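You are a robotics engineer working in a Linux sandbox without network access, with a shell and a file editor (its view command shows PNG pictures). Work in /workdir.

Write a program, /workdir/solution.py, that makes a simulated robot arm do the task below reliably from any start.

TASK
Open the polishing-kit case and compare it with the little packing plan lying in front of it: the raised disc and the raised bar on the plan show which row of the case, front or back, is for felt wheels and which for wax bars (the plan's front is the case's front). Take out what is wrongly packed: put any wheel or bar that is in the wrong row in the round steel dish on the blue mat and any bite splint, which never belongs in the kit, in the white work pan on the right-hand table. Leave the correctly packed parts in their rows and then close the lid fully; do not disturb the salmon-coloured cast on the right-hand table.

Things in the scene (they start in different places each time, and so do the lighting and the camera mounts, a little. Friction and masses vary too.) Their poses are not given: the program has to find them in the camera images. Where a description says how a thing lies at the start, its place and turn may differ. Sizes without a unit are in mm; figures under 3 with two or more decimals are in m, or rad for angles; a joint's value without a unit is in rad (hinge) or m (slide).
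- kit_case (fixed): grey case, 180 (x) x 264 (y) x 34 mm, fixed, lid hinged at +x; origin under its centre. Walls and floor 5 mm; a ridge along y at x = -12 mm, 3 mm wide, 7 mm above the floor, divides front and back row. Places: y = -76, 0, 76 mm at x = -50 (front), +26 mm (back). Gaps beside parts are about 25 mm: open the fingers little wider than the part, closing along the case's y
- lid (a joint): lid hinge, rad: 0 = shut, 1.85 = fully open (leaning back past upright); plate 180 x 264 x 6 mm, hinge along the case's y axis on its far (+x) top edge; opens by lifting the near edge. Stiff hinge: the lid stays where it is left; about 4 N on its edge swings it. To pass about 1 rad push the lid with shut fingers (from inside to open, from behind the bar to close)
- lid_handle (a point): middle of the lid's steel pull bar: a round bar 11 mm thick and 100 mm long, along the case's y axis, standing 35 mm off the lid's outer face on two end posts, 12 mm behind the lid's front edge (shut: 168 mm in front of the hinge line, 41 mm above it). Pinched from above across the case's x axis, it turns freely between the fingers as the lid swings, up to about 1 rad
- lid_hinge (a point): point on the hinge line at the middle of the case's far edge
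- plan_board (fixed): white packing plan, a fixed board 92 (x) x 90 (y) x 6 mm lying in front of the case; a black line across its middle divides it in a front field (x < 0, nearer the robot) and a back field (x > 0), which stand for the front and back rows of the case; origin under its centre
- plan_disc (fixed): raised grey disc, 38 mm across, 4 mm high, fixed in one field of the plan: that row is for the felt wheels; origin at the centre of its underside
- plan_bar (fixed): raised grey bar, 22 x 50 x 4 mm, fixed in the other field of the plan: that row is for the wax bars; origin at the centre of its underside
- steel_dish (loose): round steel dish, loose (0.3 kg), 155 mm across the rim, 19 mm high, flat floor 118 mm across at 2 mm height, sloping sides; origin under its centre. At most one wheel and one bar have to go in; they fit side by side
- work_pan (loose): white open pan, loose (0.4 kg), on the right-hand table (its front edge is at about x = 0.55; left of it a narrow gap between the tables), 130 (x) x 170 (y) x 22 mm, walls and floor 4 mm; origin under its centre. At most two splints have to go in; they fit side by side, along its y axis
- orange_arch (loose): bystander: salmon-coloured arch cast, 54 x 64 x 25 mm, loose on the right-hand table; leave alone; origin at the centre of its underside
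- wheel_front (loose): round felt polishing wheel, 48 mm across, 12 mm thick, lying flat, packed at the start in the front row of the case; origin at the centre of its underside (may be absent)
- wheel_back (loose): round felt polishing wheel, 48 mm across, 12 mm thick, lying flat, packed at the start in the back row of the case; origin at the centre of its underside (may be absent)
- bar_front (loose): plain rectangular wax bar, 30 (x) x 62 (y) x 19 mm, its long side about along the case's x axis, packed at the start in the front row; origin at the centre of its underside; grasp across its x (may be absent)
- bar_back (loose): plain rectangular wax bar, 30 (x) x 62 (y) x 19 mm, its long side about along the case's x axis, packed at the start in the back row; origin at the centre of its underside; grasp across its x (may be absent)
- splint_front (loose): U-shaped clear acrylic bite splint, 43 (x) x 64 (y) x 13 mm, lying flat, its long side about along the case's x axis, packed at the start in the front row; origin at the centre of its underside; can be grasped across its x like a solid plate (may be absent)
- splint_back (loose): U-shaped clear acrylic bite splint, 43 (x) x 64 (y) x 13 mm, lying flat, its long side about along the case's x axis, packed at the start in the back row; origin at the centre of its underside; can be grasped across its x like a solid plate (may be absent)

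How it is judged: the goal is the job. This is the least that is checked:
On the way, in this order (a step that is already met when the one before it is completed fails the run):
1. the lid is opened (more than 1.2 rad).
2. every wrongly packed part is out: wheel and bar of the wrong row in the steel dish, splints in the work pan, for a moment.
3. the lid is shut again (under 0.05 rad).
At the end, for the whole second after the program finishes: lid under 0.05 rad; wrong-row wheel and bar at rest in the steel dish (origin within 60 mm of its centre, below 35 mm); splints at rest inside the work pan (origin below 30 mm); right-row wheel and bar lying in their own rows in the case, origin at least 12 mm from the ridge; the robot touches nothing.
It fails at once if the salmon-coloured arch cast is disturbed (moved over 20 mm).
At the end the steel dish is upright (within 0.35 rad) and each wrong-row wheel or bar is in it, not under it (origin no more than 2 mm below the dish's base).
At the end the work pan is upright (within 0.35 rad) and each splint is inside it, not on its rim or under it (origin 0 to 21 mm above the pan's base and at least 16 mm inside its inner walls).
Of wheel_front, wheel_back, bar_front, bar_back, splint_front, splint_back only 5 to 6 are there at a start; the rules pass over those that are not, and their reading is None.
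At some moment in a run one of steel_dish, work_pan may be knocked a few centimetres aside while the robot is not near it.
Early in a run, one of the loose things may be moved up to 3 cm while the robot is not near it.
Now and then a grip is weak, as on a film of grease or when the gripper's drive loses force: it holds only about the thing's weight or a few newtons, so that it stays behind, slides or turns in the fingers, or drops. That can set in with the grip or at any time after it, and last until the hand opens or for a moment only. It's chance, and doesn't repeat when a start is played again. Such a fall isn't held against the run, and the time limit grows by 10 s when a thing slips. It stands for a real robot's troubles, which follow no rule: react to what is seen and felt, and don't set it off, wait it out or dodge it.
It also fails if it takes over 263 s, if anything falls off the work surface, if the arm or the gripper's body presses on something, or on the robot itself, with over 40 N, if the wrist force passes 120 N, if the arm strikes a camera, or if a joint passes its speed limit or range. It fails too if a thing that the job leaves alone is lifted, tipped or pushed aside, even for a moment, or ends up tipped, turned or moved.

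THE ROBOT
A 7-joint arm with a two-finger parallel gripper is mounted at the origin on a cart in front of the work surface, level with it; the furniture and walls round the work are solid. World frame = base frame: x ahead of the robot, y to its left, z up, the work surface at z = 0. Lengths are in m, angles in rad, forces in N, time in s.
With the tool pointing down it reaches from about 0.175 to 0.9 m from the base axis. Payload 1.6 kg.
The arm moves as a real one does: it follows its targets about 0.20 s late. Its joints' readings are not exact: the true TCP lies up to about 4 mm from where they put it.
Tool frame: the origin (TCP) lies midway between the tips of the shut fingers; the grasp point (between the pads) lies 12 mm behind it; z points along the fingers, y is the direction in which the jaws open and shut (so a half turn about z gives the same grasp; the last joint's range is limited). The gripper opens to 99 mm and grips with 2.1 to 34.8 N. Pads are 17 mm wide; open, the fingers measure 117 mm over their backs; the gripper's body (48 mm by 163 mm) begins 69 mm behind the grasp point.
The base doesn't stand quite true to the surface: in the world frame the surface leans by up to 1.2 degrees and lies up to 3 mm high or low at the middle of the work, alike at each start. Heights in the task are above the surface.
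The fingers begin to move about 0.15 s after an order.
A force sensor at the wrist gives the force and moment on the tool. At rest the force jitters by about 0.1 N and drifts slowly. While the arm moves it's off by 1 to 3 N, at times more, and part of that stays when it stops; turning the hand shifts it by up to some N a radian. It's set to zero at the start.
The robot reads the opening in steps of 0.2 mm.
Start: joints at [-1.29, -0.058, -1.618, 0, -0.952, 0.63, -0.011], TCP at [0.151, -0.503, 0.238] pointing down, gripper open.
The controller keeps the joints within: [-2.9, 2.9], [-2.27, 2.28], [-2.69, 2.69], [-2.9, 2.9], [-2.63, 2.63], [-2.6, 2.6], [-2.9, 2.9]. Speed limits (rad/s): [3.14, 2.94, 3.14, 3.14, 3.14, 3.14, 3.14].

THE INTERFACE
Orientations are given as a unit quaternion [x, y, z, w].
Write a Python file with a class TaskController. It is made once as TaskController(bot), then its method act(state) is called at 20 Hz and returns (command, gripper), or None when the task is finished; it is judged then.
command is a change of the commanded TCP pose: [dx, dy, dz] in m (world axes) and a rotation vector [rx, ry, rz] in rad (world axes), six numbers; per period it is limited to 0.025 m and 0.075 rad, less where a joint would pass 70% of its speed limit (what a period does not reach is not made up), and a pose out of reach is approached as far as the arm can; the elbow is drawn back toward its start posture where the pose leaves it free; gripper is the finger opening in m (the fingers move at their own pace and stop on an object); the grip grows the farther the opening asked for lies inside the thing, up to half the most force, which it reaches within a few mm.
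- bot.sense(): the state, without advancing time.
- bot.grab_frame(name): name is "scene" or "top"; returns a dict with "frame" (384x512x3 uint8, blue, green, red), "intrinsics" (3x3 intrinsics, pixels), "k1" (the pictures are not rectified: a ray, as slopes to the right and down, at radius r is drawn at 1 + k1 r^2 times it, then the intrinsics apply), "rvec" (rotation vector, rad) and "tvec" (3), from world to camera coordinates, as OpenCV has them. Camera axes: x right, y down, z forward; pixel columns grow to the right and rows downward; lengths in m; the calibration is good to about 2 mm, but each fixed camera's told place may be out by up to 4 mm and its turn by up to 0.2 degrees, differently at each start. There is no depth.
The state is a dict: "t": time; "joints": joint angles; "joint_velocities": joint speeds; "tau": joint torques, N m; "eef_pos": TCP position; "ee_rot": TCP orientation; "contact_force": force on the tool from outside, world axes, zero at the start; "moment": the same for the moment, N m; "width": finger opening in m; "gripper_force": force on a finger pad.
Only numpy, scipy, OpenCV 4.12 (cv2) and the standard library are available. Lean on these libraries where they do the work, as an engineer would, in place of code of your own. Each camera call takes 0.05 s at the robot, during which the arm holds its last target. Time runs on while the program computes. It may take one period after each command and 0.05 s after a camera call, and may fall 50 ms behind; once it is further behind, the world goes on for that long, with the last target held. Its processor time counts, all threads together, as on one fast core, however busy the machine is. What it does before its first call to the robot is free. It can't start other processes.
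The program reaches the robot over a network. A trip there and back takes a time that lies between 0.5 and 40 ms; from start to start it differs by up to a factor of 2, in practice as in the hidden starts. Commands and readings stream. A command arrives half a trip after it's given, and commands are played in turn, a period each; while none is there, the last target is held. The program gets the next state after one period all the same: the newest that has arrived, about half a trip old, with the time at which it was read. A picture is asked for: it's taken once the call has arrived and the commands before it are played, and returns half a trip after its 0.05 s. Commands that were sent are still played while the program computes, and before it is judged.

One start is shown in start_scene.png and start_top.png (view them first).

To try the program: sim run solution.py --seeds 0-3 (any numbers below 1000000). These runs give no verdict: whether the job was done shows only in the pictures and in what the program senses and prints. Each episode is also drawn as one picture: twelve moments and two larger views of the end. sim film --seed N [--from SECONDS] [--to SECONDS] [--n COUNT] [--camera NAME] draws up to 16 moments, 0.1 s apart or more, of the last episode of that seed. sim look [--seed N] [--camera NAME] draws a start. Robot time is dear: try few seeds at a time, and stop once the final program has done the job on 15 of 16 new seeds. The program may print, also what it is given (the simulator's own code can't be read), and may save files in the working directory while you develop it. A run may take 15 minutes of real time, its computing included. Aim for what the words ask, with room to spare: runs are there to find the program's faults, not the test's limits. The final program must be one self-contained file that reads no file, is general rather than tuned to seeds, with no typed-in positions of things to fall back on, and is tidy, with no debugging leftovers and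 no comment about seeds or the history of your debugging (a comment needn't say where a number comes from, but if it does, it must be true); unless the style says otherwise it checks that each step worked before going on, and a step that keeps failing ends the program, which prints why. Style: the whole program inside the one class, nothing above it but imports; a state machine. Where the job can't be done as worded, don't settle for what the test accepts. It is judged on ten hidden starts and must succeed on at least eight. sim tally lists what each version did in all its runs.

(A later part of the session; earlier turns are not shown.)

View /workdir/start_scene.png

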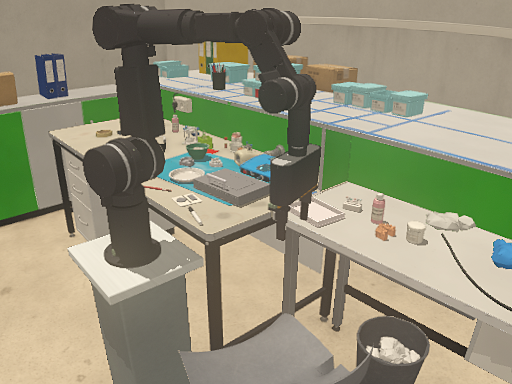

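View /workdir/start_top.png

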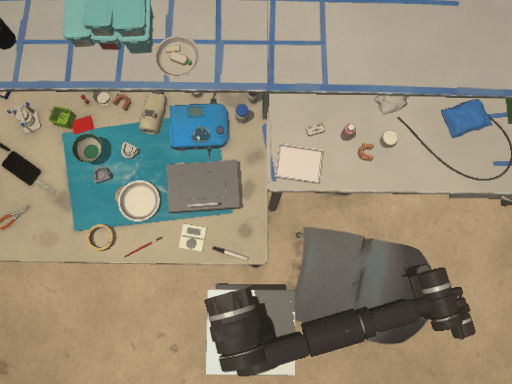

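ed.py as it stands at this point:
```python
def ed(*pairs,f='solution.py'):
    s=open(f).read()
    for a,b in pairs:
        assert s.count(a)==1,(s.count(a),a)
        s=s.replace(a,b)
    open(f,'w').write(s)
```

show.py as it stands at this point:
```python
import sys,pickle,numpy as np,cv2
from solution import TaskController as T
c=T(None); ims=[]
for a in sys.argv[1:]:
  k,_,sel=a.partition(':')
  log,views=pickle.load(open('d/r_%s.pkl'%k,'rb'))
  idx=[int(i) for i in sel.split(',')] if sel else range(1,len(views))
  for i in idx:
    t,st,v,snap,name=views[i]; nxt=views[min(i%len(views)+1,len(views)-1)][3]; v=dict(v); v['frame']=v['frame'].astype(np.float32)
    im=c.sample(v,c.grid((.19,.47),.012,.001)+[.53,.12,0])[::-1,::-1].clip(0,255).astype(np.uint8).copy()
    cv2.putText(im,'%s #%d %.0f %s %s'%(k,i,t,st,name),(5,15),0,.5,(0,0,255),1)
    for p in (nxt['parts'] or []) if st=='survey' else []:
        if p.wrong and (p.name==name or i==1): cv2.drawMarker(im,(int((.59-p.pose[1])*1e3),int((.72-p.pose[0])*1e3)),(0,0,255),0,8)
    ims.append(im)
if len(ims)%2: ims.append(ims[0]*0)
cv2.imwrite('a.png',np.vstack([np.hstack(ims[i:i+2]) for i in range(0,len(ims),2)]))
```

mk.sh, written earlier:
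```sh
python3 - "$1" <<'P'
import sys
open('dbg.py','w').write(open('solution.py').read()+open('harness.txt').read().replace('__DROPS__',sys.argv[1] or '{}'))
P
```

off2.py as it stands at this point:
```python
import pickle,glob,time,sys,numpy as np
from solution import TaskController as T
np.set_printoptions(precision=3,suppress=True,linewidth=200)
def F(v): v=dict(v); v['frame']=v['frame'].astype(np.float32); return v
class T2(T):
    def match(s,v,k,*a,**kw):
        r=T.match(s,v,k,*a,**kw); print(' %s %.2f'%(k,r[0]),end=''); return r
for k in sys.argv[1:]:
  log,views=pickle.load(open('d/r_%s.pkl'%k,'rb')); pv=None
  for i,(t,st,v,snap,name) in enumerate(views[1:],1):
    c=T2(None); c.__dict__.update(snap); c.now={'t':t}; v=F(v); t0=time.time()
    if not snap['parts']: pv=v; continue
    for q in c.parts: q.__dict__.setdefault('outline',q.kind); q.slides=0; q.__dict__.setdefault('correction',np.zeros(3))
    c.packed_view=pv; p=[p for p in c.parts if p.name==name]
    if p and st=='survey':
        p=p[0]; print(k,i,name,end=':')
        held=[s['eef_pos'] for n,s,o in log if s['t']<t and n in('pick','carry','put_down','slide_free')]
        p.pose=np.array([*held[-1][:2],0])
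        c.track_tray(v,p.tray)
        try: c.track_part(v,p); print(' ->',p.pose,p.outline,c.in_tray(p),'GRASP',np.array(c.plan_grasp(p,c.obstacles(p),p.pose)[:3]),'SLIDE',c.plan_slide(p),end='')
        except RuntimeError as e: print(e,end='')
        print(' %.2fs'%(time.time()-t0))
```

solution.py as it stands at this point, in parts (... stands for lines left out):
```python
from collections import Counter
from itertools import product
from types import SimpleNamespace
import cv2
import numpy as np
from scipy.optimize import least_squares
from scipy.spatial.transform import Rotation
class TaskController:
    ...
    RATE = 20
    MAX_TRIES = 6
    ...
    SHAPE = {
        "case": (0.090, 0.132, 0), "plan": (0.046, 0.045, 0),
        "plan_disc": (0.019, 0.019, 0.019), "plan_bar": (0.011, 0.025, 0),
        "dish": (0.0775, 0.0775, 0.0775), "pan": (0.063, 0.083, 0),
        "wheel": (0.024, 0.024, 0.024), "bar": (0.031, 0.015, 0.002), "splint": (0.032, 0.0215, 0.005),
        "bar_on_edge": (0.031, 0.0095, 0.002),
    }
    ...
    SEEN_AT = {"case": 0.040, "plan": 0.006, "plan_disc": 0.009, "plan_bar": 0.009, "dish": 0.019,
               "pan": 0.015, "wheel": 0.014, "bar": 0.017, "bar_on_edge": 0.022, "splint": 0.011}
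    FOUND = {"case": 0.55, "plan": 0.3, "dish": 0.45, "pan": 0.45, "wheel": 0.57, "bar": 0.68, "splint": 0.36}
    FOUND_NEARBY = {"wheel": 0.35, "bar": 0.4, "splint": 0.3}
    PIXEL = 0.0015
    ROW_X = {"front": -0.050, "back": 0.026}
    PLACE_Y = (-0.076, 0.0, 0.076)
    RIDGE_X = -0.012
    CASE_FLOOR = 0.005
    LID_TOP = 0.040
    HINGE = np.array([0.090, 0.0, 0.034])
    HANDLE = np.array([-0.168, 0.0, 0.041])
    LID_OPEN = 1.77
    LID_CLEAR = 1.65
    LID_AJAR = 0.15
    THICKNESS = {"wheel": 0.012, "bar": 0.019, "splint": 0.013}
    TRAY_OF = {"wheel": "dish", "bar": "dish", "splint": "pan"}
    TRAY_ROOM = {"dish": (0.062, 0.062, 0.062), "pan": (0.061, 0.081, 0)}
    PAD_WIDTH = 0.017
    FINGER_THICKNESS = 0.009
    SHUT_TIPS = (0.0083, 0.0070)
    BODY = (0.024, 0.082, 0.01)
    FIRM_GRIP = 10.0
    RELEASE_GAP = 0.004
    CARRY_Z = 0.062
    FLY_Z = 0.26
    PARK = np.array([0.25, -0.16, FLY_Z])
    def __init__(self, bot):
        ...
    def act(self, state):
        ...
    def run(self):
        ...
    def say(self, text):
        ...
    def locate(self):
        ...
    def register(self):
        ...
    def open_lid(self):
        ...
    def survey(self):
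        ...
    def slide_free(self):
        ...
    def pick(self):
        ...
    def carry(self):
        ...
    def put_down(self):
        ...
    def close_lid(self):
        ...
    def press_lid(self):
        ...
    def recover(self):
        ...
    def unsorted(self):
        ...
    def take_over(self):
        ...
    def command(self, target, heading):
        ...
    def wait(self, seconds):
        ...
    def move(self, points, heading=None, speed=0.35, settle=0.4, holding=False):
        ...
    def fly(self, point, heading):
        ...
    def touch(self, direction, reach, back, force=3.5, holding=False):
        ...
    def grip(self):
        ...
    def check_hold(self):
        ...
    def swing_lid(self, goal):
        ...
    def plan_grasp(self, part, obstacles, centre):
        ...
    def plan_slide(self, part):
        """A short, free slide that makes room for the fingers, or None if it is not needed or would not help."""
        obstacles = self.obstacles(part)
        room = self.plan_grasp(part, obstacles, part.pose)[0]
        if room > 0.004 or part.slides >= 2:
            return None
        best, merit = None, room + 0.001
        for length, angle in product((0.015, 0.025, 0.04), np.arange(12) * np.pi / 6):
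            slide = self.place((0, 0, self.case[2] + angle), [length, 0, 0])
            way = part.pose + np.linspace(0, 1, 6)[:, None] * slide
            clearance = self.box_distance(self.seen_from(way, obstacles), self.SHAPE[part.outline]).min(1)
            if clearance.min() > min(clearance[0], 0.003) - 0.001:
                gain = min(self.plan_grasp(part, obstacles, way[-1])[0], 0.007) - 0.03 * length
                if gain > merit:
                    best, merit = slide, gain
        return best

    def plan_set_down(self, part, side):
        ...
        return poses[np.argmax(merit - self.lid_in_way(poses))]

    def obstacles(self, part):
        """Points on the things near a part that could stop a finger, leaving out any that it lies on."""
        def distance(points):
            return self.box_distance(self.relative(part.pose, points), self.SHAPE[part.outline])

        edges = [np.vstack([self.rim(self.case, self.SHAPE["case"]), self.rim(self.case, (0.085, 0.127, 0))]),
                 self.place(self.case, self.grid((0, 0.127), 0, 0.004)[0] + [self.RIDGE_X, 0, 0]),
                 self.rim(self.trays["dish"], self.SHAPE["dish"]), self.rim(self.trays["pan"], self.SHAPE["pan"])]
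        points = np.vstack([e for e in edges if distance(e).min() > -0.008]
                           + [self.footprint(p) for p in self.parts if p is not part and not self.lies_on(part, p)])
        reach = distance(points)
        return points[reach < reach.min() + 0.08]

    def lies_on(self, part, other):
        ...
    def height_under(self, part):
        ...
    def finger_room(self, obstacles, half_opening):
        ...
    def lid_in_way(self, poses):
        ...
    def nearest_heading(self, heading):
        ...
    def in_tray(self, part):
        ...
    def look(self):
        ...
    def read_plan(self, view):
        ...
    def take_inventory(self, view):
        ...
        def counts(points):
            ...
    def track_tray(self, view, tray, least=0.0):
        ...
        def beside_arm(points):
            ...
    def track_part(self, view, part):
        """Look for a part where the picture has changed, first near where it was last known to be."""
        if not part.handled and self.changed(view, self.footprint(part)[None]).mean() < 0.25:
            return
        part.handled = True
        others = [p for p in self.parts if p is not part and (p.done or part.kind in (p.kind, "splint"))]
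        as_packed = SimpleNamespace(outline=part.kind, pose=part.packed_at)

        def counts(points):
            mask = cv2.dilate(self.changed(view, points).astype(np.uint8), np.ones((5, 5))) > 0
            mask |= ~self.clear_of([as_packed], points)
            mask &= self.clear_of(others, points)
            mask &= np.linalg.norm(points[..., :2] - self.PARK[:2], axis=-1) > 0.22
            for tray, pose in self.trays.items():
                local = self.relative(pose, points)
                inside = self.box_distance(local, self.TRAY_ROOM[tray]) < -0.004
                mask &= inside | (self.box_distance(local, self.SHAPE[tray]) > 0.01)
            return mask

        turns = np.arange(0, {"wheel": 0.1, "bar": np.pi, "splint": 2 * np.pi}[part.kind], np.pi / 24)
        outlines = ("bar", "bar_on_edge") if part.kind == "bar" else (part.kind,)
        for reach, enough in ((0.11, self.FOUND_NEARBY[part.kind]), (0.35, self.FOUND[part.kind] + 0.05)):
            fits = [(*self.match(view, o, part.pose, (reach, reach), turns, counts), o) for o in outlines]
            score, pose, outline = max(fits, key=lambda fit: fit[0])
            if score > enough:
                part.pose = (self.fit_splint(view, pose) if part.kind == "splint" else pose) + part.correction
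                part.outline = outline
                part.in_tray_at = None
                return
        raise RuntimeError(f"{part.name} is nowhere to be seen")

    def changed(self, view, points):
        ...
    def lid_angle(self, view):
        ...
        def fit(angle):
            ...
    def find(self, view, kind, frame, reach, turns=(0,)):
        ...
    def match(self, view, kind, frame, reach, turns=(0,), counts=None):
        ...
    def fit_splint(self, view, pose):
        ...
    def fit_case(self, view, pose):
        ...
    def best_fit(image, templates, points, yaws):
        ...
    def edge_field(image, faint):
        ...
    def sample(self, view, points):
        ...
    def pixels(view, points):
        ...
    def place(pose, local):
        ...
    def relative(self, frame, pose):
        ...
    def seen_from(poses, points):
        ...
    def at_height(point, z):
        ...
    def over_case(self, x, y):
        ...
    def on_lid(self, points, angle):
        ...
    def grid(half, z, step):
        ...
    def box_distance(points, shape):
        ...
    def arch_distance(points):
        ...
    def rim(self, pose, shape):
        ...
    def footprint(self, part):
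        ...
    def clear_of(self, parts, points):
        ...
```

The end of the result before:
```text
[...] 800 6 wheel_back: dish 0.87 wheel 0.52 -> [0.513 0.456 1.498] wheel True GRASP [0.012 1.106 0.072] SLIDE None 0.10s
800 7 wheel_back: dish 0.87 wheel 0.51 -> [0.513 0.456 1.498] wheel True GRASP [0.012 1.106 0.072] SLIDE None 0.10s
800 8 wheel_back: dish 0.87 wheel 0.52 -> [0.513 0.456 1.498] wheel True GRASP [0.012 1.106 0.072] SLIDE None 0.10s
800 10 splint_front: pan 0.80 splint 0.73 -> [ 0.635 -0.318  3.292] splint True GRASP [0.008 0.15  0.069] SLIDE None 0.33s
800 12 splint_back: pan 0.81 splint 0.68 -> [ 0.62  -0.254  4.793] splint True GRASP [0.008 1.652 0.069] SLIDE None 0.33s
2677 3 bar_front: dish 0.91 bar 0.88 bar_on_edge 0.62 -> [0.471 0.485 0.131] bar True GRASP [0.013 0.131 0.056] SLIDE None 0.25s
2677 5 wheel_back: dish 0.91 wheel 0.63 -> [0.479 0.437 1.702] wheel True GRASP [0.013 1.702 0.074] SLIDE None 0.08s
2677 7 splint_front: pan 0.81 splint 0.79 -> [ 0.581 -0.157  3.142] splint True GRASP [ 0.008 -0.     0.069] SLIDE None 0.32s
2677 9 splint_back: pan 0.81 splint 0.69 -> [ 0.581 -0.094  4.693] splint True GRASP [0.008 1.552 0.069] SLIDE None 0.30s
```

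```bash
cd /workdir; python3 - <<'E'
from ed import ed
s=open('solution.py').read()
cut=lambda a,b:s[s.index(a):s.index(b)]
ed((cut('        edges = [np.vstack','        reach = distance(points)'),
'''        things = [self.rim(self.case, self.SHAPE["case"]), self.rim(self.case, (0.085, 0.127, 0))]
        things += [self.rim(pose, self.SHAPE[tray]) for tray, pose in self.trays.items()]
        things += [self.footprint(p) for p in self.parts if p is not part and not self.lies_on(part, p)]
        ridge = self.place(self.case, self.grid((0, 0.127), 0, 0.004)[0] + [self.RIDGE_X, 0, 0])
        if distance(ridge).min() > -0.008:
            things.append(ridge)
        points = np.vstack(things)
'''),
('leaving out any that it lies on.','but not the ridge or part it lies on.'),
('if room > 0.004 or part.slides >= 2:','if room > (0.004 if part.slides == 0 else 0.002) or part.slides >= 4:'),
('''            mask &= np.linalg.norm(points[..., :2] - self.PARK[:2], axis=-1) > 0.22
''','''            from_hand = points[..., :2] - self.PARK[:2]
            mask &= (from_hand[..., 0] > 0) & (np.linalg.norm(from_hand, axis=-1) > 0.22)
'''))
ed(("s.DROPS['c',s.nc](s.relative(s.case,st['eef_pos']-s.offset),st['t']-s.t0)","s.DROPS['c',s.nc](s.relative(s.case,st['eef_pos']-s.offset),st['t']-s.t0,s.box_distance(s.relative(s.trays[s.part.tray],st['eef_pos']-s.offset),s.SHAPE[s.part.tray]))"),f='harness.txt')
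E
sh mk.sh "{('c',1):lambda p,t,d:d<.055,('c',3):lambda p,t,d:t>.75,('c',5):lambda p,t,d:d<.06,('c',7):lambda p,t,d:t>.9}"; sim run dbg.py --seeds 2,7,8 | grep -v 'grip 10.6\|lid 1.77\|lid 0.01'
```

```text
seed 2: ran (87.0 s, 10.35 s of it while the program computed)
  peaks (forces smoothed over 0.04 s; joint_speed as a share of its limit): {'wrist_N': 25.81, 'joint_speed': 0.44}
  printed:
    [  0.1 s] plan: wheels front, bars back
    [ 26.1 s] in the case: bar_front (wrong), bar_back, wheel_front, wheel_back (wrong), splint_front (wrong)
          touch pick 4.5 w 56.1
          grip 30.3 mm 17.3 N
          forced drop [0.483 0.348 0.062]
    [ 35.2 s] carry: bar_front slipped out of the fingers
          match survey bar 0.88 [0.489 0.47  0.011]
          match survey bar_on_edge 0.73 [0.483 0.446 0.011]
    [ 39.4 s] bar_front is in the dish
          touch pick 3.3 w 67.9
          grip 44.0 mm 17.4 N
          touch put_down -0.4 w 44.0
    [ 59.5 s] the pan has moved by 46 mm
          match survey wheel 0.63 [0.477 0.509 1.451]
    [ 59.5 s] wheel_back is in the dish
          touch pick 3.1 w 66.9
          grip 42.1 mm 17.1 N
          forced drop [0.48  0.25  0.062]
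    [ 68.3 s] carry: splint_front slipped out of the fingers
          match survey splint 0.21 [0.47  0.129 5.621]
          match survey splint 0.3 [0.468 0.46  2.348]
    [ 71.4 s] survey: splint_front is nowhere to be seen
          match survey splint 0.21 [0.468 0.122 3.526]
          match survey splint 0.31 [0.508 0.457 4.05 ]
    [ 74.0 s] survey: splint_front is nowhere to be seen
          match survey splint 0.19 [0.459 0.258 2.61 ]
          match survey splint 0.3 [0.508 0.457 4.05 ]
    [ 76.5 s] survey: splint_front is nowhere to be seen
          match survey splint 0.19 [0.47  0.129 5.752]
          match survey splint 0.31 [0.509 0.456 4.05 ]
    [ 79.0 s] survey: splint_front is nowhere to be seen
          match survey splint 0.19 [0.47  0.129 5.752]
          match survey splint 0.3 [0.508 0.457 4.05 ]
    [ 81.5 s] survey: splint_front is nowhere to be seen
          match survey splint 0.19 [0.469 0.137 5.752]
          match survey splint 0.3 [0.509 0.456 4.05 ]
    [ 84.1 s] survey: splint_front is nowhere to be seen
    [ 84.1 s] giving up after 6 tries at recover; last trouble: survey: splint_front is nowhere to be seen
    file 9447
seed 7: ran (255.64 s, 5.86 s of it while the program computed)
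  peaks (forces smoothed over 0.04 s; joint_speed as a share of its limit): {'wrist_N': 25.7, 'joint_speed': 0.52}
  printed:
    [  0.1 s] plan: wheels back, bars front
    [ 26.5 s] in the case: bar_front, bar_back (wrong), wheel_front (wrong), wheel_back, splint_front (wrong), splint_back (wrong)
          touch pick 4.7 w 54.1
          grip 30.3 mm 17.4 N
    [ 33.4 s] the dish has moved by 52 mm
          forced drop [0.529 0.376 0.061]
    [ 36.0 s] carry: bar_back slipped out of the fingers
          match survey bar 0.73 [0.529 0.41  2.665]
          match survey bar_on_edge 0.45 [0.526 0.415 2.665]
          touch pick -3.2 w 56.1
          grip 30.3 mm 17.3 N
          match carry dish 0.38 [0.42  0.446 0.   ]
    [ 49.9 s] the dish is hidden; keeping its last pose
          touch put_down -0.3 w 30.3
          match survey bar 0.9 [ 0.418  0.46  -0.084]
          match survey bar_on_edge 0.64 [ 0.416  0.462 -0.084]
    [ 60.1 s] bar_back is in the dish
          touch pick 3.9 w 72.1
          grip 43.5 mm 17.4 N
          forced drop [0.485 0.243 0.062]
    [ 68.7 s] carry: wheel_front slipped out of the fingers
          match survey wheel 0.63 [ 0.491  0.298 -0.084]
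          touch pick 20.3 w 56.1
          touch pick 30.7 w 56.1
          touch pick 9.6 w 56.1
          grip 43.3 mm 17.4 N
          touch put_down 6.1 w 43.3
          match survey wheel 0.59 [0.418 0.414 1.487]
    [ 98.2 s] wheel_front is in the dish
          touch pick 4.6 w 66.9
          grip 41.3 mm 17.2 N
          forced drop [ 0.573 -0.044  0.062]
    [107.0 s] carry: splint_front slipped out of the fingers
          match survey splint 0.4 [ 0.577 -0.084  2.977]
          touch slide_free 21.8 w 0.5
          match survey splint 0.4 [ 0.577 -0.086  3.039]
          touch slide_free 22.4 w 0.5
          match survey splint 0.41 [ 0.577 -0.084  3.001]
          touch slide_free 22.4 w 0.5
          match survey splint 0.41 [ 0.577 -0.084  3.012]
          touch slide_free 22.5 w 0.5
          match survey splint 0.38 [ 0.592 -0.075  3.417]
          touch pick -1.4 w 72.1
          grip 58.1 mm 17.4 N
          match carry pan 0.28 [ 0.581 -0.283  0.05 ]
    [158.8 s] the pan is hidden; keeping its last pose
          touch put_down 4.9 w 58.1
          match survey splint 0.76 [ 0.646 -0.216  4.108]
    [168.4 s] splint_front is in the pan
          touch pick 3.3 w 66.9
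          grip 41.1 mm 17.5 N
    [175.6 s] pick: splint_back slipped out of the fingers
          match survey splint 0.56 [0.551 0.242 2.927]
          touch slide_free 16.0 w 0.5
          match survey splint 0.59 [0.568 0.256 3.127]
          touch pick 3.3 w 66.9
          grip 41.1 mm 13.4 N
          forced drop [0.566 0.194 0.062]
    [202.0 s] carry: splint_back slipped out of the fingers
          match survey splint 0.64 [0.564 0.133 3.258]
          touch slide_free 17.1 w 0.5
          match survey splint 0.63 [0.563 0.107 3.258]
          touch pick 4.8 w 64.9
          grip 41.3 mm 17.3 N
          touch put_down 4.9 w 41.3
          match survey splint 0.83 [ 0.626 -0.138  3.192]
    [234.2 s] splint_back is in the pan
          touch press_lid 40.0 w 0.5
    [254.2 s] done: the wrongly packed parts are out and the lid is shut
    file 20179
seed 8: ran (144.59 s, 2.98 s of it while the program computed)
  peaks (forces smoothed over 0.04 s; joint_speed as a share of its limit): {'wrist_N': 25.54, 'joint_speed': 0.37}
  printed:
    [  0.1 s] plan: wheels back, bars front
    [ 27.2 s] the pan has moved by 74 mm
    [ 27.2 s] in the case: bar_front, bar_back (wrong), wheel_front (wrong), wheel_back, splint_front (wrong), splint_back (wrong)
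          touch pick 3.8 w 56.1
          grip 30.3 mm 17.4 N
          forced drop [0.529 0.32  0.062]
    [ 36.1 s] carry: bar_back slipped out of the fingers
          match survey bar 0.92 [0.484 0.425 2.311]
          match survey bar_on_edge 0.6 [0.485 0.426 2.18 ]
    [ 40.2 s] bar_back is in the dish
          touch pick 4.6 w 64.0
          grip 44.5 mm 17.4 N
          touch put_down -0.3 w 44.5
          match survey wheel 0.58 [0.502 0.469 0.871]
    [ 59.1 s] wheel_front is in the dish
          touch pick 3.1 w 68.9
          grip 41.6 mm 17.1 N
          forced drop [0.471 0.233 0.062]
    [ 67.8 s] carry: splint_front slipped out of the fingers
          match survey splint 0.38 [0.482 0.219 2.622]
          touch pick 3.4 w 86.1
          grip 57.1 mm 16.3 N
          touch put_down 4.2 w 57.1
          match survey splint 0.75 [ 0.619 -0.202  1.652]
    [ 91.5 s] splint_front is in the pan
          touch pick 3.1 w 68.9
          grip 41.3 mm 17.3 N
          forced drop [ 0.601 -0.042  0.063]
    [101.8 s] carry: splint_back slipped out of the fingers
          match survey splint 0.68 [ 0.621 -0.035  0.075]
          touch pick -1.6 w 68.9
          grip 42.1 mm 17.3 N
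          touch put_down 4.0 w 42.1
          match survey splint 0.76 [ 0.657 -0.132  6.102]
    [122.7 s] splint_back is in the pan
          touch press_lid 40.0 w 0.5
    [143.3 s] done: the wrongly packed parts are out and the lid is shut
    file 28635
seed 2 drawn, picture: /workdir/pics/film_24_2.png
seed 7 drawn, picture: /workdir/pics/film_24_7.png
seed 8 drawn, picture: /workdir/pics/film_24_8.png
3 run
```

```bash
cd /workdir; python3 - <<'E'
import pickle,numpy as np
np.set_printoptions(precision=3,suppress=True,linewidth=200)
for k in('9447','20179','28635'):
  log,views=pickle.load(open('d/r_%s.pkl'%k,'rb'))
  print([(i,round(v[0]),v[1][0]) for i,v in enumerate(views)])
log,views=pickle.load(open('d/r_20179.pkl','rb'))
for s,st,o in log:
    if 174.3<st['t']<175.8: print(s,round(st['t'],2),st['eef_pos'],round(st['width'],4),round(st['gripper_force'],1),st['contact_force'].round(1))
E
python3 show.py 9447:7 20179:6,10,11,14,17,-2 28635:7
```

View /workdir/a.png

```text
[(0, 0, 'l'), (1, 26, 's'), (2, 33, 'c'), (3, 39, 's'), (4, 47, 'c'), (5, 59, 's'), (6, 67, 'c'), (7, 71, 's'), (8, 74, 's'), (9, 76, 's'), (10, 79, 's'), (11, 82, 's'), (12, 84, 's')]
[(0, 0, 'l'), (1, 26, 's'), (2, 33, 'c'), (3, 40, 's'), (4, 50, 'c'), (5, 60, 's'), (6, 67, 'c'), (7, 73, 's'), (8, 86, 'c'), (9, 98, 's'), (10, 105, 'c'), (11, 110, 's'), (12, 120, 's'), (13, 130, 's'), (14, 140, 's'), (15, 150, 's'), (16, 159, 'c'), (17, 168, 's'), (18, 179, 's'), (19, 191, 's'), (20, 200, 'c'), (21, 205, 's'), (22, 216, 's'), (23, 225, 'c'), (24, 234, 's'), (25, 247, 's')]
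[(0, 0, 'l'), (1, 27, 's'), (2, 34, 'c'), (3, 40, 's'), (4, 47, 'c'), (5, 59, 's'), (6, 66, 'c'), (7, 71, 's'), (8, 80, 'c'), (9, 92, 's'), (10, 99, 'c'), (11, 105, 's'), (12, 114, 'c'), (13, 123, 's'), (14, 136, 's')]
pick 174.35 [0.56  0.26  0.005] 0.0669 6.1 [-5.8  0.7 12. ]
pick 174.4 [0.56  0.26  0.005] 0.0669 1.6 [-4.4  0.9  2.9]
pick 174.45 [0.56  0.26  0.006] 0.0669 0.0 [-2.4  0.9 -0.3]
pick 174.5 [0.56  0.26  0.006] 0.0669 0.0 [-2.3  0.9 -0.3]
pick 174.55 [0.56  0.26  0.006] 0.0669 0.0 [-2.3  1.3 -0.3]
pick 174.6 [0.56  0.26  0.006] 0.0669 0.0 [-2.5  1.  -0.3]
pick 174.65 [0.56  0.26  0.006] 0.0669 0.0 [-2.7  1.1 -0.4]
pick 174.7 [0.56  0.26  0.007] 0.0669 0.0 [-2.6  1.1 -0.3]
pick 174.75 [0.56  0.26  0.007] 0.0669 0.0 [-2.4  1.1 -0.4]
pick 174.8 [0.56  0.26  0.007] 0.0627 0.0 [-2.5  1.2 -0.4]
pick 174.85 [0.56  0.26  0.007] 0.0524 0.0 [-2.4  1.1 -0.3]
pick 174.9 [0.56  0.26  0.007] 0.0413 17.5 [-2.4  0.6 -0.4]
pick 174.95 [0.56  0.26  0.007] 0.0413 17.3 [-2.3  0.9 -0.7]
pick 175.0 [0.56  0.26  0.007] 0.0413 17.3 [-2.5  1.2 -0.6]
pick 175.05 [0.56  0.26  0.007] 0.0413 17.3 [-2.3  0.9 -0.4]
pick 175.1 [0.56  0.26  0.007] 0.0411 17.5 [-2.6  1.1  3.7]
pick 175.15 [0.56  0.26  0.008] 0.0411 17.5 [-2.9  1.   3.5]
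pick 175.2 [0.56  0.26  0.008] 0.0411 17.4 [-2.4  1.   0.9]
pick 175.25 [0.56  0.26  0.008] 0.0411 17.4 [-2.   1.   0.2]
pick 175.3 [0.56  0.26  0.009] 0.0411 17.4 [-2.2  1.  -0.1]
pick 175.35 [0.56 0.26 0.01] 0.0408 17.4 [-1.9  1.  -0.2]
pick 175.4 [0.559 0.26  0.012] 0.0403 17.4 [-1.9  1.3  0.1]
pick 175.45 [0.56  0.26  0.016] 0.0376 20.2 [-3.3  3.2 16.2]
pick 175.5 [0.561 0.261 0.021] 0.0148 0.0 [-2.2  1.1 -1. ]
recover 175.55 [0.56  0.261 0.026] 0.0052 0.0 [-2.9  0.8 -0.2]
recover 175.6 [0.56  0.26  0.031] 0.0017 0.0 [-2.8  0.9  0. ]
recover 175.65 [0.56  0.26  0.036] 0.0007 0.0 [-2.6  1.2 -0.2]
recover 175.7 [0.56 0.26 0.04] 0.0005 0.0 [-2.4  0.8  0.4]
recover 175.75 [0.561 0.261 0.043] 0.0049 0.0 [-1.9  1.1  0.3]
```

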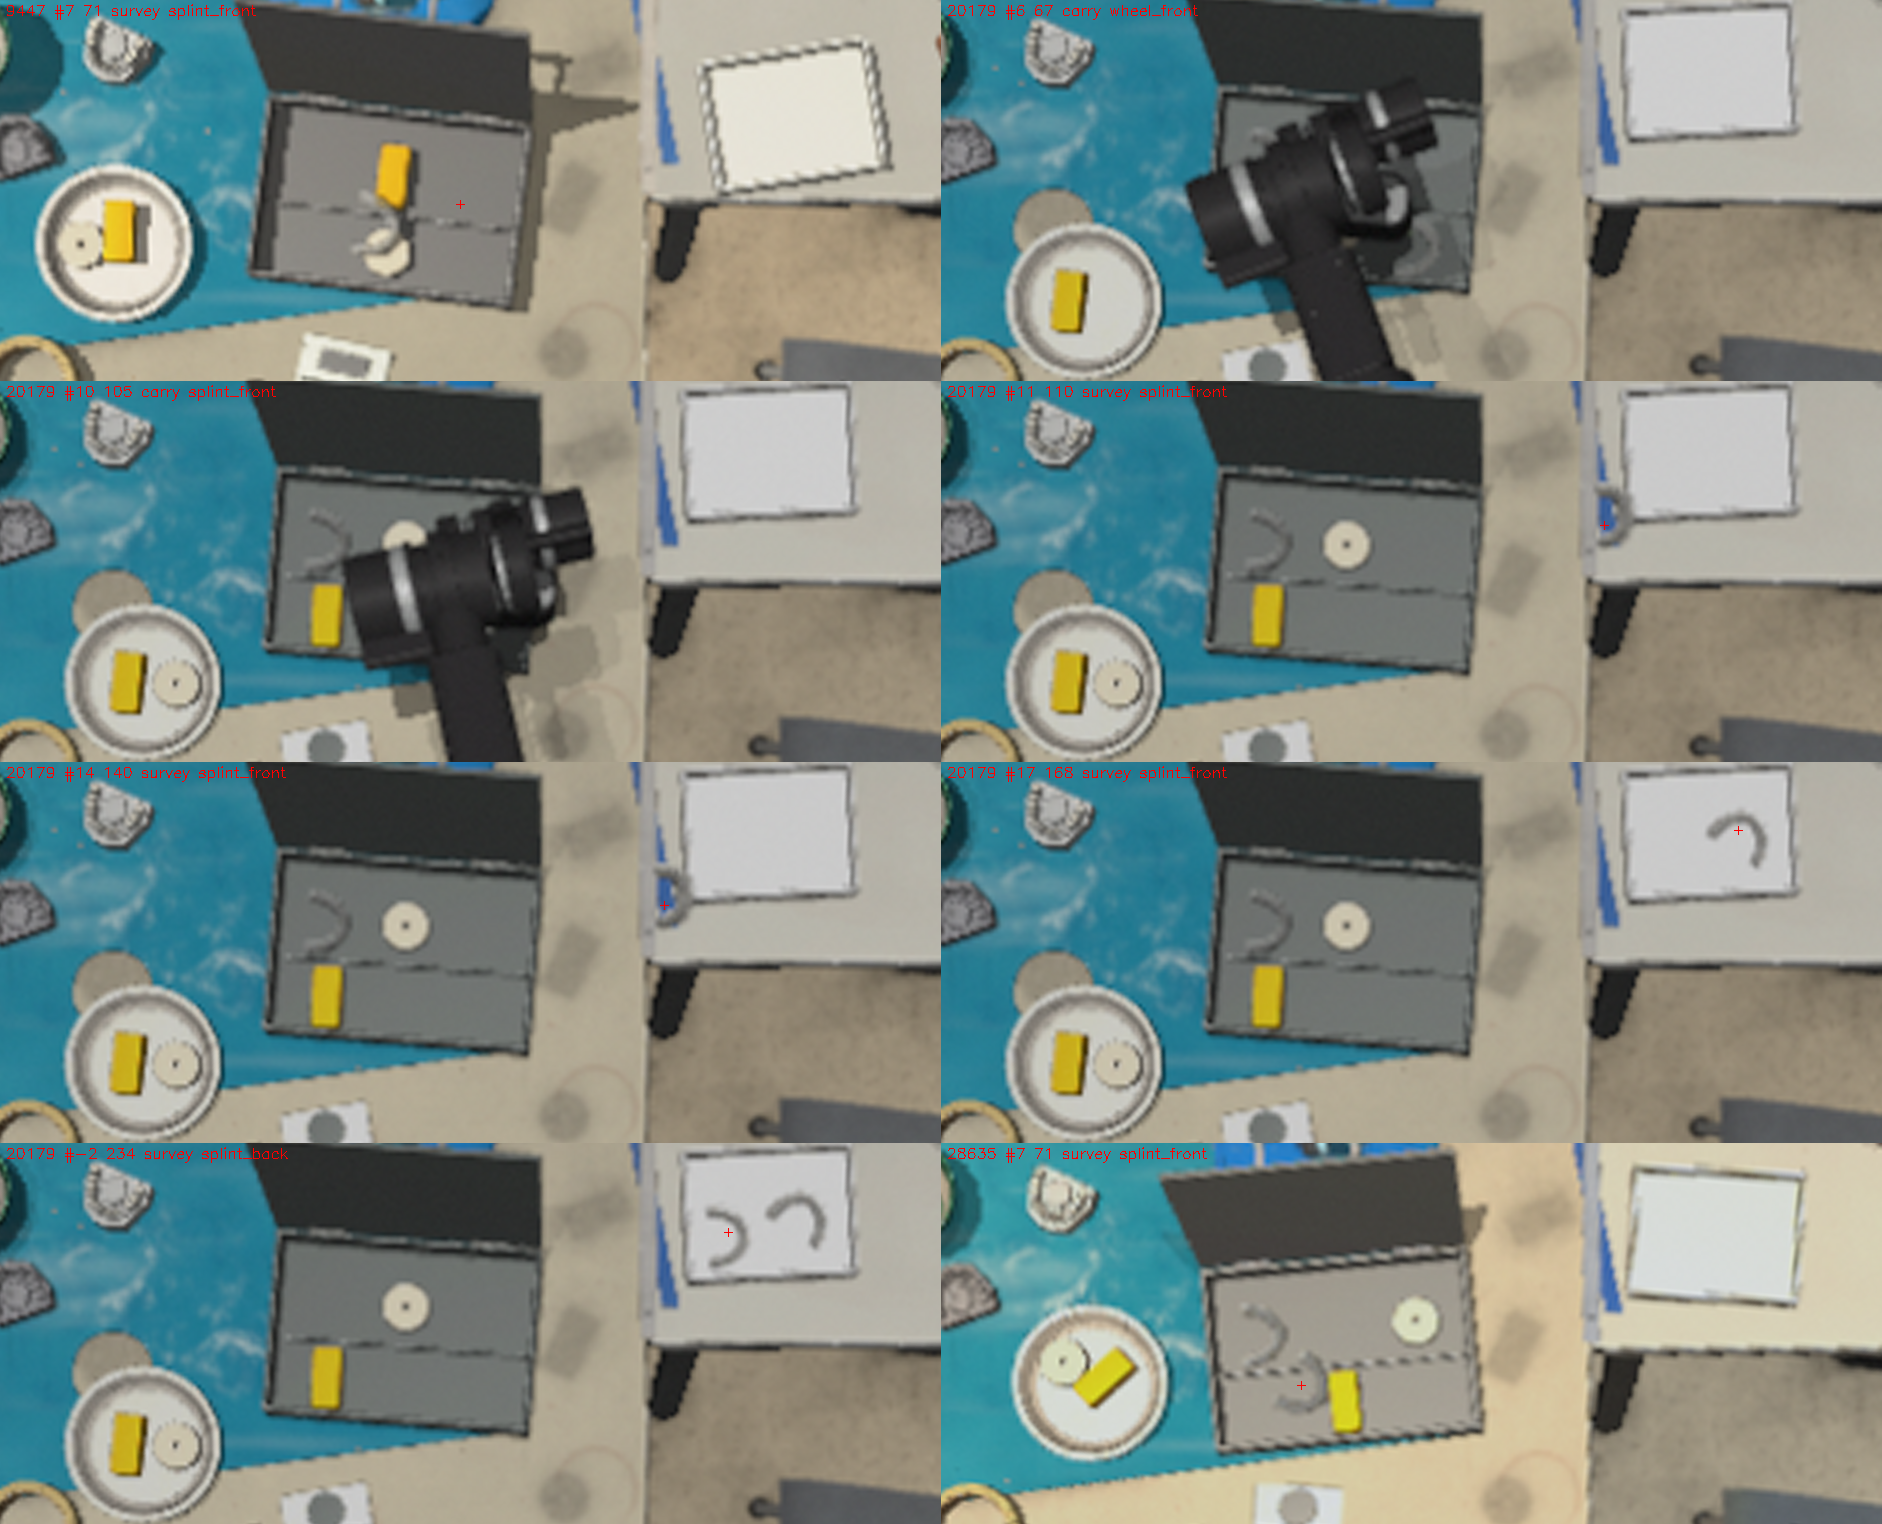

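```bash
cd /workdir; python3 - <<'E'
from ed import ed
ed(('''        others = [p for p in self.parts if p is not part and (p.done or part.kind in (p.kind, "splint"))]
''','''        others = [p for p in self.parts if p is not part]
        alike = [p for p in others if p.done or p.kind == part.kind]
'''),
('''            mask &= self.clear_of(others, points)
''','''            mask &= self.clear_of(alike, points)
            for other in others:
                mask &= np.abs(self.box_distance(self.relative(other.pose, points), self.SHAPE[other.outline]) + 0.001) > 0.004
'''))
ed(("held[-1][:2],0])","held[-1][:2],0])"),("c.in_tray(p),","c.in_tray(p),c.height_under(p),"),f='off2.py')
E
python3 off2.py 9447 20179 28635 24735 | cut -c1-190; python3 - <<'E'
import pickle,glob,numpy as np
for f in glob.glob('/workdir/d/r_*'):
    log,_=pickle.load(open(f,'rb')); seg=[];cur=[]
    for s,st,o in log:
        if o==0 and st['width']>.008 and (cur or st['gripper_force']>12): cur.append((st['width'],st['gripper_force']))
        elif cur: seg.append(np.array(cur)); cur=[]
    print(f[-10:],[(round(a[0,0]*1e3),round(float(np.percentile(a[:,1],15)),1)) for a in seg])
E
```

```text
9447 3 bar_front: dish 0.91 bar 0.88 bar_on_edge 0.74 -> [0.488 0.469 0.   ] bar True 0 GRASP [0.013 0.    0.056] SLIDE None 0.30s
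9447 5 wheel_back: dish 0.92 wheel 0.63 -> [0.477 0.509 1.451] wheel True 0 GRASP [ 0.01  -1.298  0.068] SLIDE None 0.11s
9447 7 splint_front: pan 0.74 splint 0.49 -> [0.5   0.224 3.072] splint False 0 GRASP [-0.002 -0.069  0.051] SLIDE [0.015 0.02  0.   ] 0.36s
9447 8 splint_front: pan 0.74 splint 0.50 -> [0.5   0.224 3.072] splint False 0 GRASP [-0.002 -0.069  0.051] SLIDE [0.015 0.02  0.   ] 0.37s
9447 9 splint_front: pan 0.74 splint 0.49 -> [0.5   0.224 3.072] splint False 0 GRASP [-0.002 -0.069  0.051] SLIDE [0.015 0.02  0.   ] 0.37s
9447 10 splint_front: pan 0.74 splint 0.49 -> [0.5   0.224 3.072] splint False 0 GRASP [-0.002 -0.069  0.051] SLIDE [0.015 0.02  0.   ] 0.37s
9447 11 splint_front: pan 0.74 splint 0.50 -> [0.5   0.224 3.072] splint False 0 GRASP [-0.002 -0.069  0.051] SLIDE [0.015 0.02  0.   ] 0.37s
9447 12 splint_front: pan 0.74 splint 0.49 -> [0.5   0.224 3.072] splint False 0 GRASP [-0.002 -0.069  0.051] SLIDE [0.015 0.02  0.   ] 0.36s
20179 3 bar_back: dish 0.82 bar 0.71 bar_on_edge 0.44 -> [0.528 0.41  2.749] bar False 0 GRASP [ 0.013 -0.393  0.056] SLIDE None 0.31s
20179 5 bar_back: dish 0.82 bar 0.90 bar_on_edge 0.64 -> [ 0.418  0.46  -0.084] bar True 0 GRASP [ 0.013 -0.084  0.056] SLIDE None 0.30s
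20179 7 wheel_front: dish 0.82 wheel 0.52 -> [0.49  0.298 0.   ] wheel False 0 GRASP [-0.001  1.487  0.056] SLIDE None 0.14s
20179 9 wheel_front: dish 0.82 wheel 0.59 -> [0.418 0.414 1.487] wheel True 0 GRASP [0.013 1.487 0.074] SLIDE None 0.12s
20179 11 splint_front: pan 0.80 splint 0.40 -> [ 0.573 -0.072  2.711] splint False 0 GRASP [ 0.006 -0.431  0.061] SLIDE None 0.35s
20179 12 splint_front: pan 0.80 splint 0.39 -> [ 0.576 -0.074  2.711] splint False 0 GRASP [ 0.002 -0.431  0.051] SLIDE [0.001 0.015 0.   ] 0.38s
20179 13 splint_front: pan 0.80 splint 0.41 -> [ 0.577 -0.074  2.761] splint False 0 GRASP [-0.    -0.381  0.051] SLIDE [0.009 0.012 0.   ] 0.37s
20179 14 splint_front: pan 0.80 splint 0.40 -> [ 0.577 -0.074  2.78 ] splint False 0 GRASP [-0.001 -0.362  0.051] SLIDE [0.009 0.012 0.   ] 0.38s
20179 15 splint_front: pan 0.80 splint 0.38 -> [ 0.592 -0.082  3.703] splint False 0 GRASP [-0.002 -1.009  0.072] SLIDE [0.001 0.015 0.   ] 0.37s
20179 17 splint_front: pan 0.82 splint 0.76 -> [ 0.651 -0.208  4.158] splint True 0 GRASP [0.008 1.016 0.069] SLIDE None 0.37s
20179 18 splint_back: pan 0.82 splint 0.57 -> [0.553 0.241 3.08 ] splint False 0 GRASP [-0.002 -0.062  0.051] SLIDE [0.014 0.021 0.   ] 0.41s
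20179 19 splint_back: pan 0.82 splint 0.59 -> [0.569 0.258 3.111] splint False 0 GRASP [ 0.008 -0.031  0.067] SLIDE None 0.38s
20179 21 splint_back: pan 0.82 splint 0.63 -> [0.567 0.132 3.322] splint False 0 GRASP [-0.007  0.181  0.051] SLIDE [-0.002 -0.025  0.   ] 0.37s
20179 22 splint_back: pan 0.82 splint 0.65 -> [0.564 0.109 3.272] splint False 0 GRASP [0.007 0.131 0.067] SLIDE None 0.37s
20179 24 splint_back: pan 0.82 splint 0.83 -> [ 0.631 -0.139  3.242] splint True 0 GRASP [0.004 0.1   0.057] SLIDE None 0.38s
28635 3 bar_back: dish 0.91 bar 0.89 bar_on_edge 0.60 -> [0.485 0.426 2.356] bar True 0 GRASP [ 0.013 -0.785  0.056] SLIDE None 0.30s
28635 5 wheel_front: dish 0.91 wheel 0.58 -> [0.502 0.469 0.871] wheel True 0 GRASP [0.012 0.871 0.074] SLIDE None 0.11s
28635 7 splint_front: pan 0.84 splint 0.62 -> [0.477 0.228 2.568] splint False 0 GRASP [0.006 0.997 0.084] SLIDE None 0.36s
28635 9 splint_front: pan 0.85 splint 0.75 -> [ 0.624 -0.198  1.602] splint True 0 GRASP [0.008 0.031 0.09 ] SLIDE None 0.35s
28635 11 splint_back: pan 0.84 splint 0.68 -> [ 0.622 -0.037 -0.1  ] splint False 0 GRASP [ 0.008 -0.1    0.069] SLIDE None 0.33s
28635 13 splint_back: pan 0.84 splint 0.76 -> [ 0.656 -0.138  6.152] splint True 0 GRASP [ 0.001 -0.131  0.051] SLIDE [-0.023  0.011  0.   ] 0.37s
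24735 3 bar_back: dish 0.92 bar 0.87 bar_on_edge 0.64 -> [0.547 0.046 0.   ] bar False 0 GRASP [0.004 0.    0.038] SLIDE [0.013 0.007 0.   ] 0.33s
24735 5 bar_back: dish 0.92 bar 0.86 bar_on_edge 0.64 -> [ 0.507  0.477 -0.035] bar True 0 GRASP [ 0.013 -0.035  0.056] SLIDE None 0.30s
24735 7 wheel_front: dish 0.92 wheel 0.61 -> [0.507 0.429 1.535] wheel True 0 GRASP [0.013 1.535 0.074] SLIDE None 0.12s
24735 9 splint_front: pan 0.78 splint 0.55 -> [0.461 0.092 3.372] splint False 0 GRASP [0.008 0.231 0.069] SLIDE None 0.37s
24735 11 splint_front: pan 0.78 splint 0.77 -> [ 0.626 -0.329  2.911] splint True 0 GRASP [ 0.008 -0.231  0.069] SLIDE None 0.35s
24735 13 splint_back: pan 0.78 splint 0.56 -> [0.542 0.185 3.142] splint False 0 GRASP [-0.007  0.     0.051] SLIDE [0.021 0.034 0.   ] 0.38s
24735 14 splint_back: pan 0.78 splint 0.62 -> [0.545 0.19  3.142] splint False 0 GRASP [-0.008  0.     0.051] SLIDE [0.001 0.025 0.   ] 0.37s
24735 15 splint_back: pan 0.78 splint 0.61 -> [0.548 0.213 3.072] splint False 0 GRASP [ 0.006 -0.069  0.061] SLIDE None 0.36s
24735 17 splint_back: pan 0.79 splint 0.77 -> [ 0.633 -0.261  3.092] splint True 0 GRASP [ 0.006 -0.05   0.061] SLIDE None 0.37s
r_5497.pkl [(11, 17.4), (30, 17.4), (41, 17.3), (42, 17.2), (11, 17.4)]
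r_9447.pkl [(11, 17.4), (30, 5.2), (45, 17.4), (42, 0.0)]
/r_104.pkl [(11, 17.4), (11, 17.4), (30, 0.0), (62, 17.3), (42, 17.2), (42, 17.3), (11, 17.4), (11, 17.4)]
_24735.pkl [(11, 17.4), (31, 0.0), (31, 17.0), (44, 17.4), (42, 0.0), (43, 16.8), (42, 0.0), (41, 17.2), (11, 17.4)]
r_2677.pkl [(11, 17.4), (30, 17.4), (44, 17.4), (41, 17.3), (41, 17.2), (11, 17.4)]
_28635.pkl [(11, 17.4), (30, 0.0), (45, 17.4), (42, 0.0), (57, 16.7), (41, 16.4), (42, 17.3), (11, 17.4)]
_20179.pkl [(11, 17.4), (30, 17.4), (30, 17.3), (44, 0.0), (44, 17.4), (41, 0.0), (58, 17.4), (41, 17.3), (41, 0.0), (41, 17.3), (11, 17.4)]
/r_800.pkl [(11, 17.4), (11, 17.4), (30, 0.0), (45, 17.3), (42, 17.4), (42, 17.3), (11, 17.4), (11, 17.4)]
```

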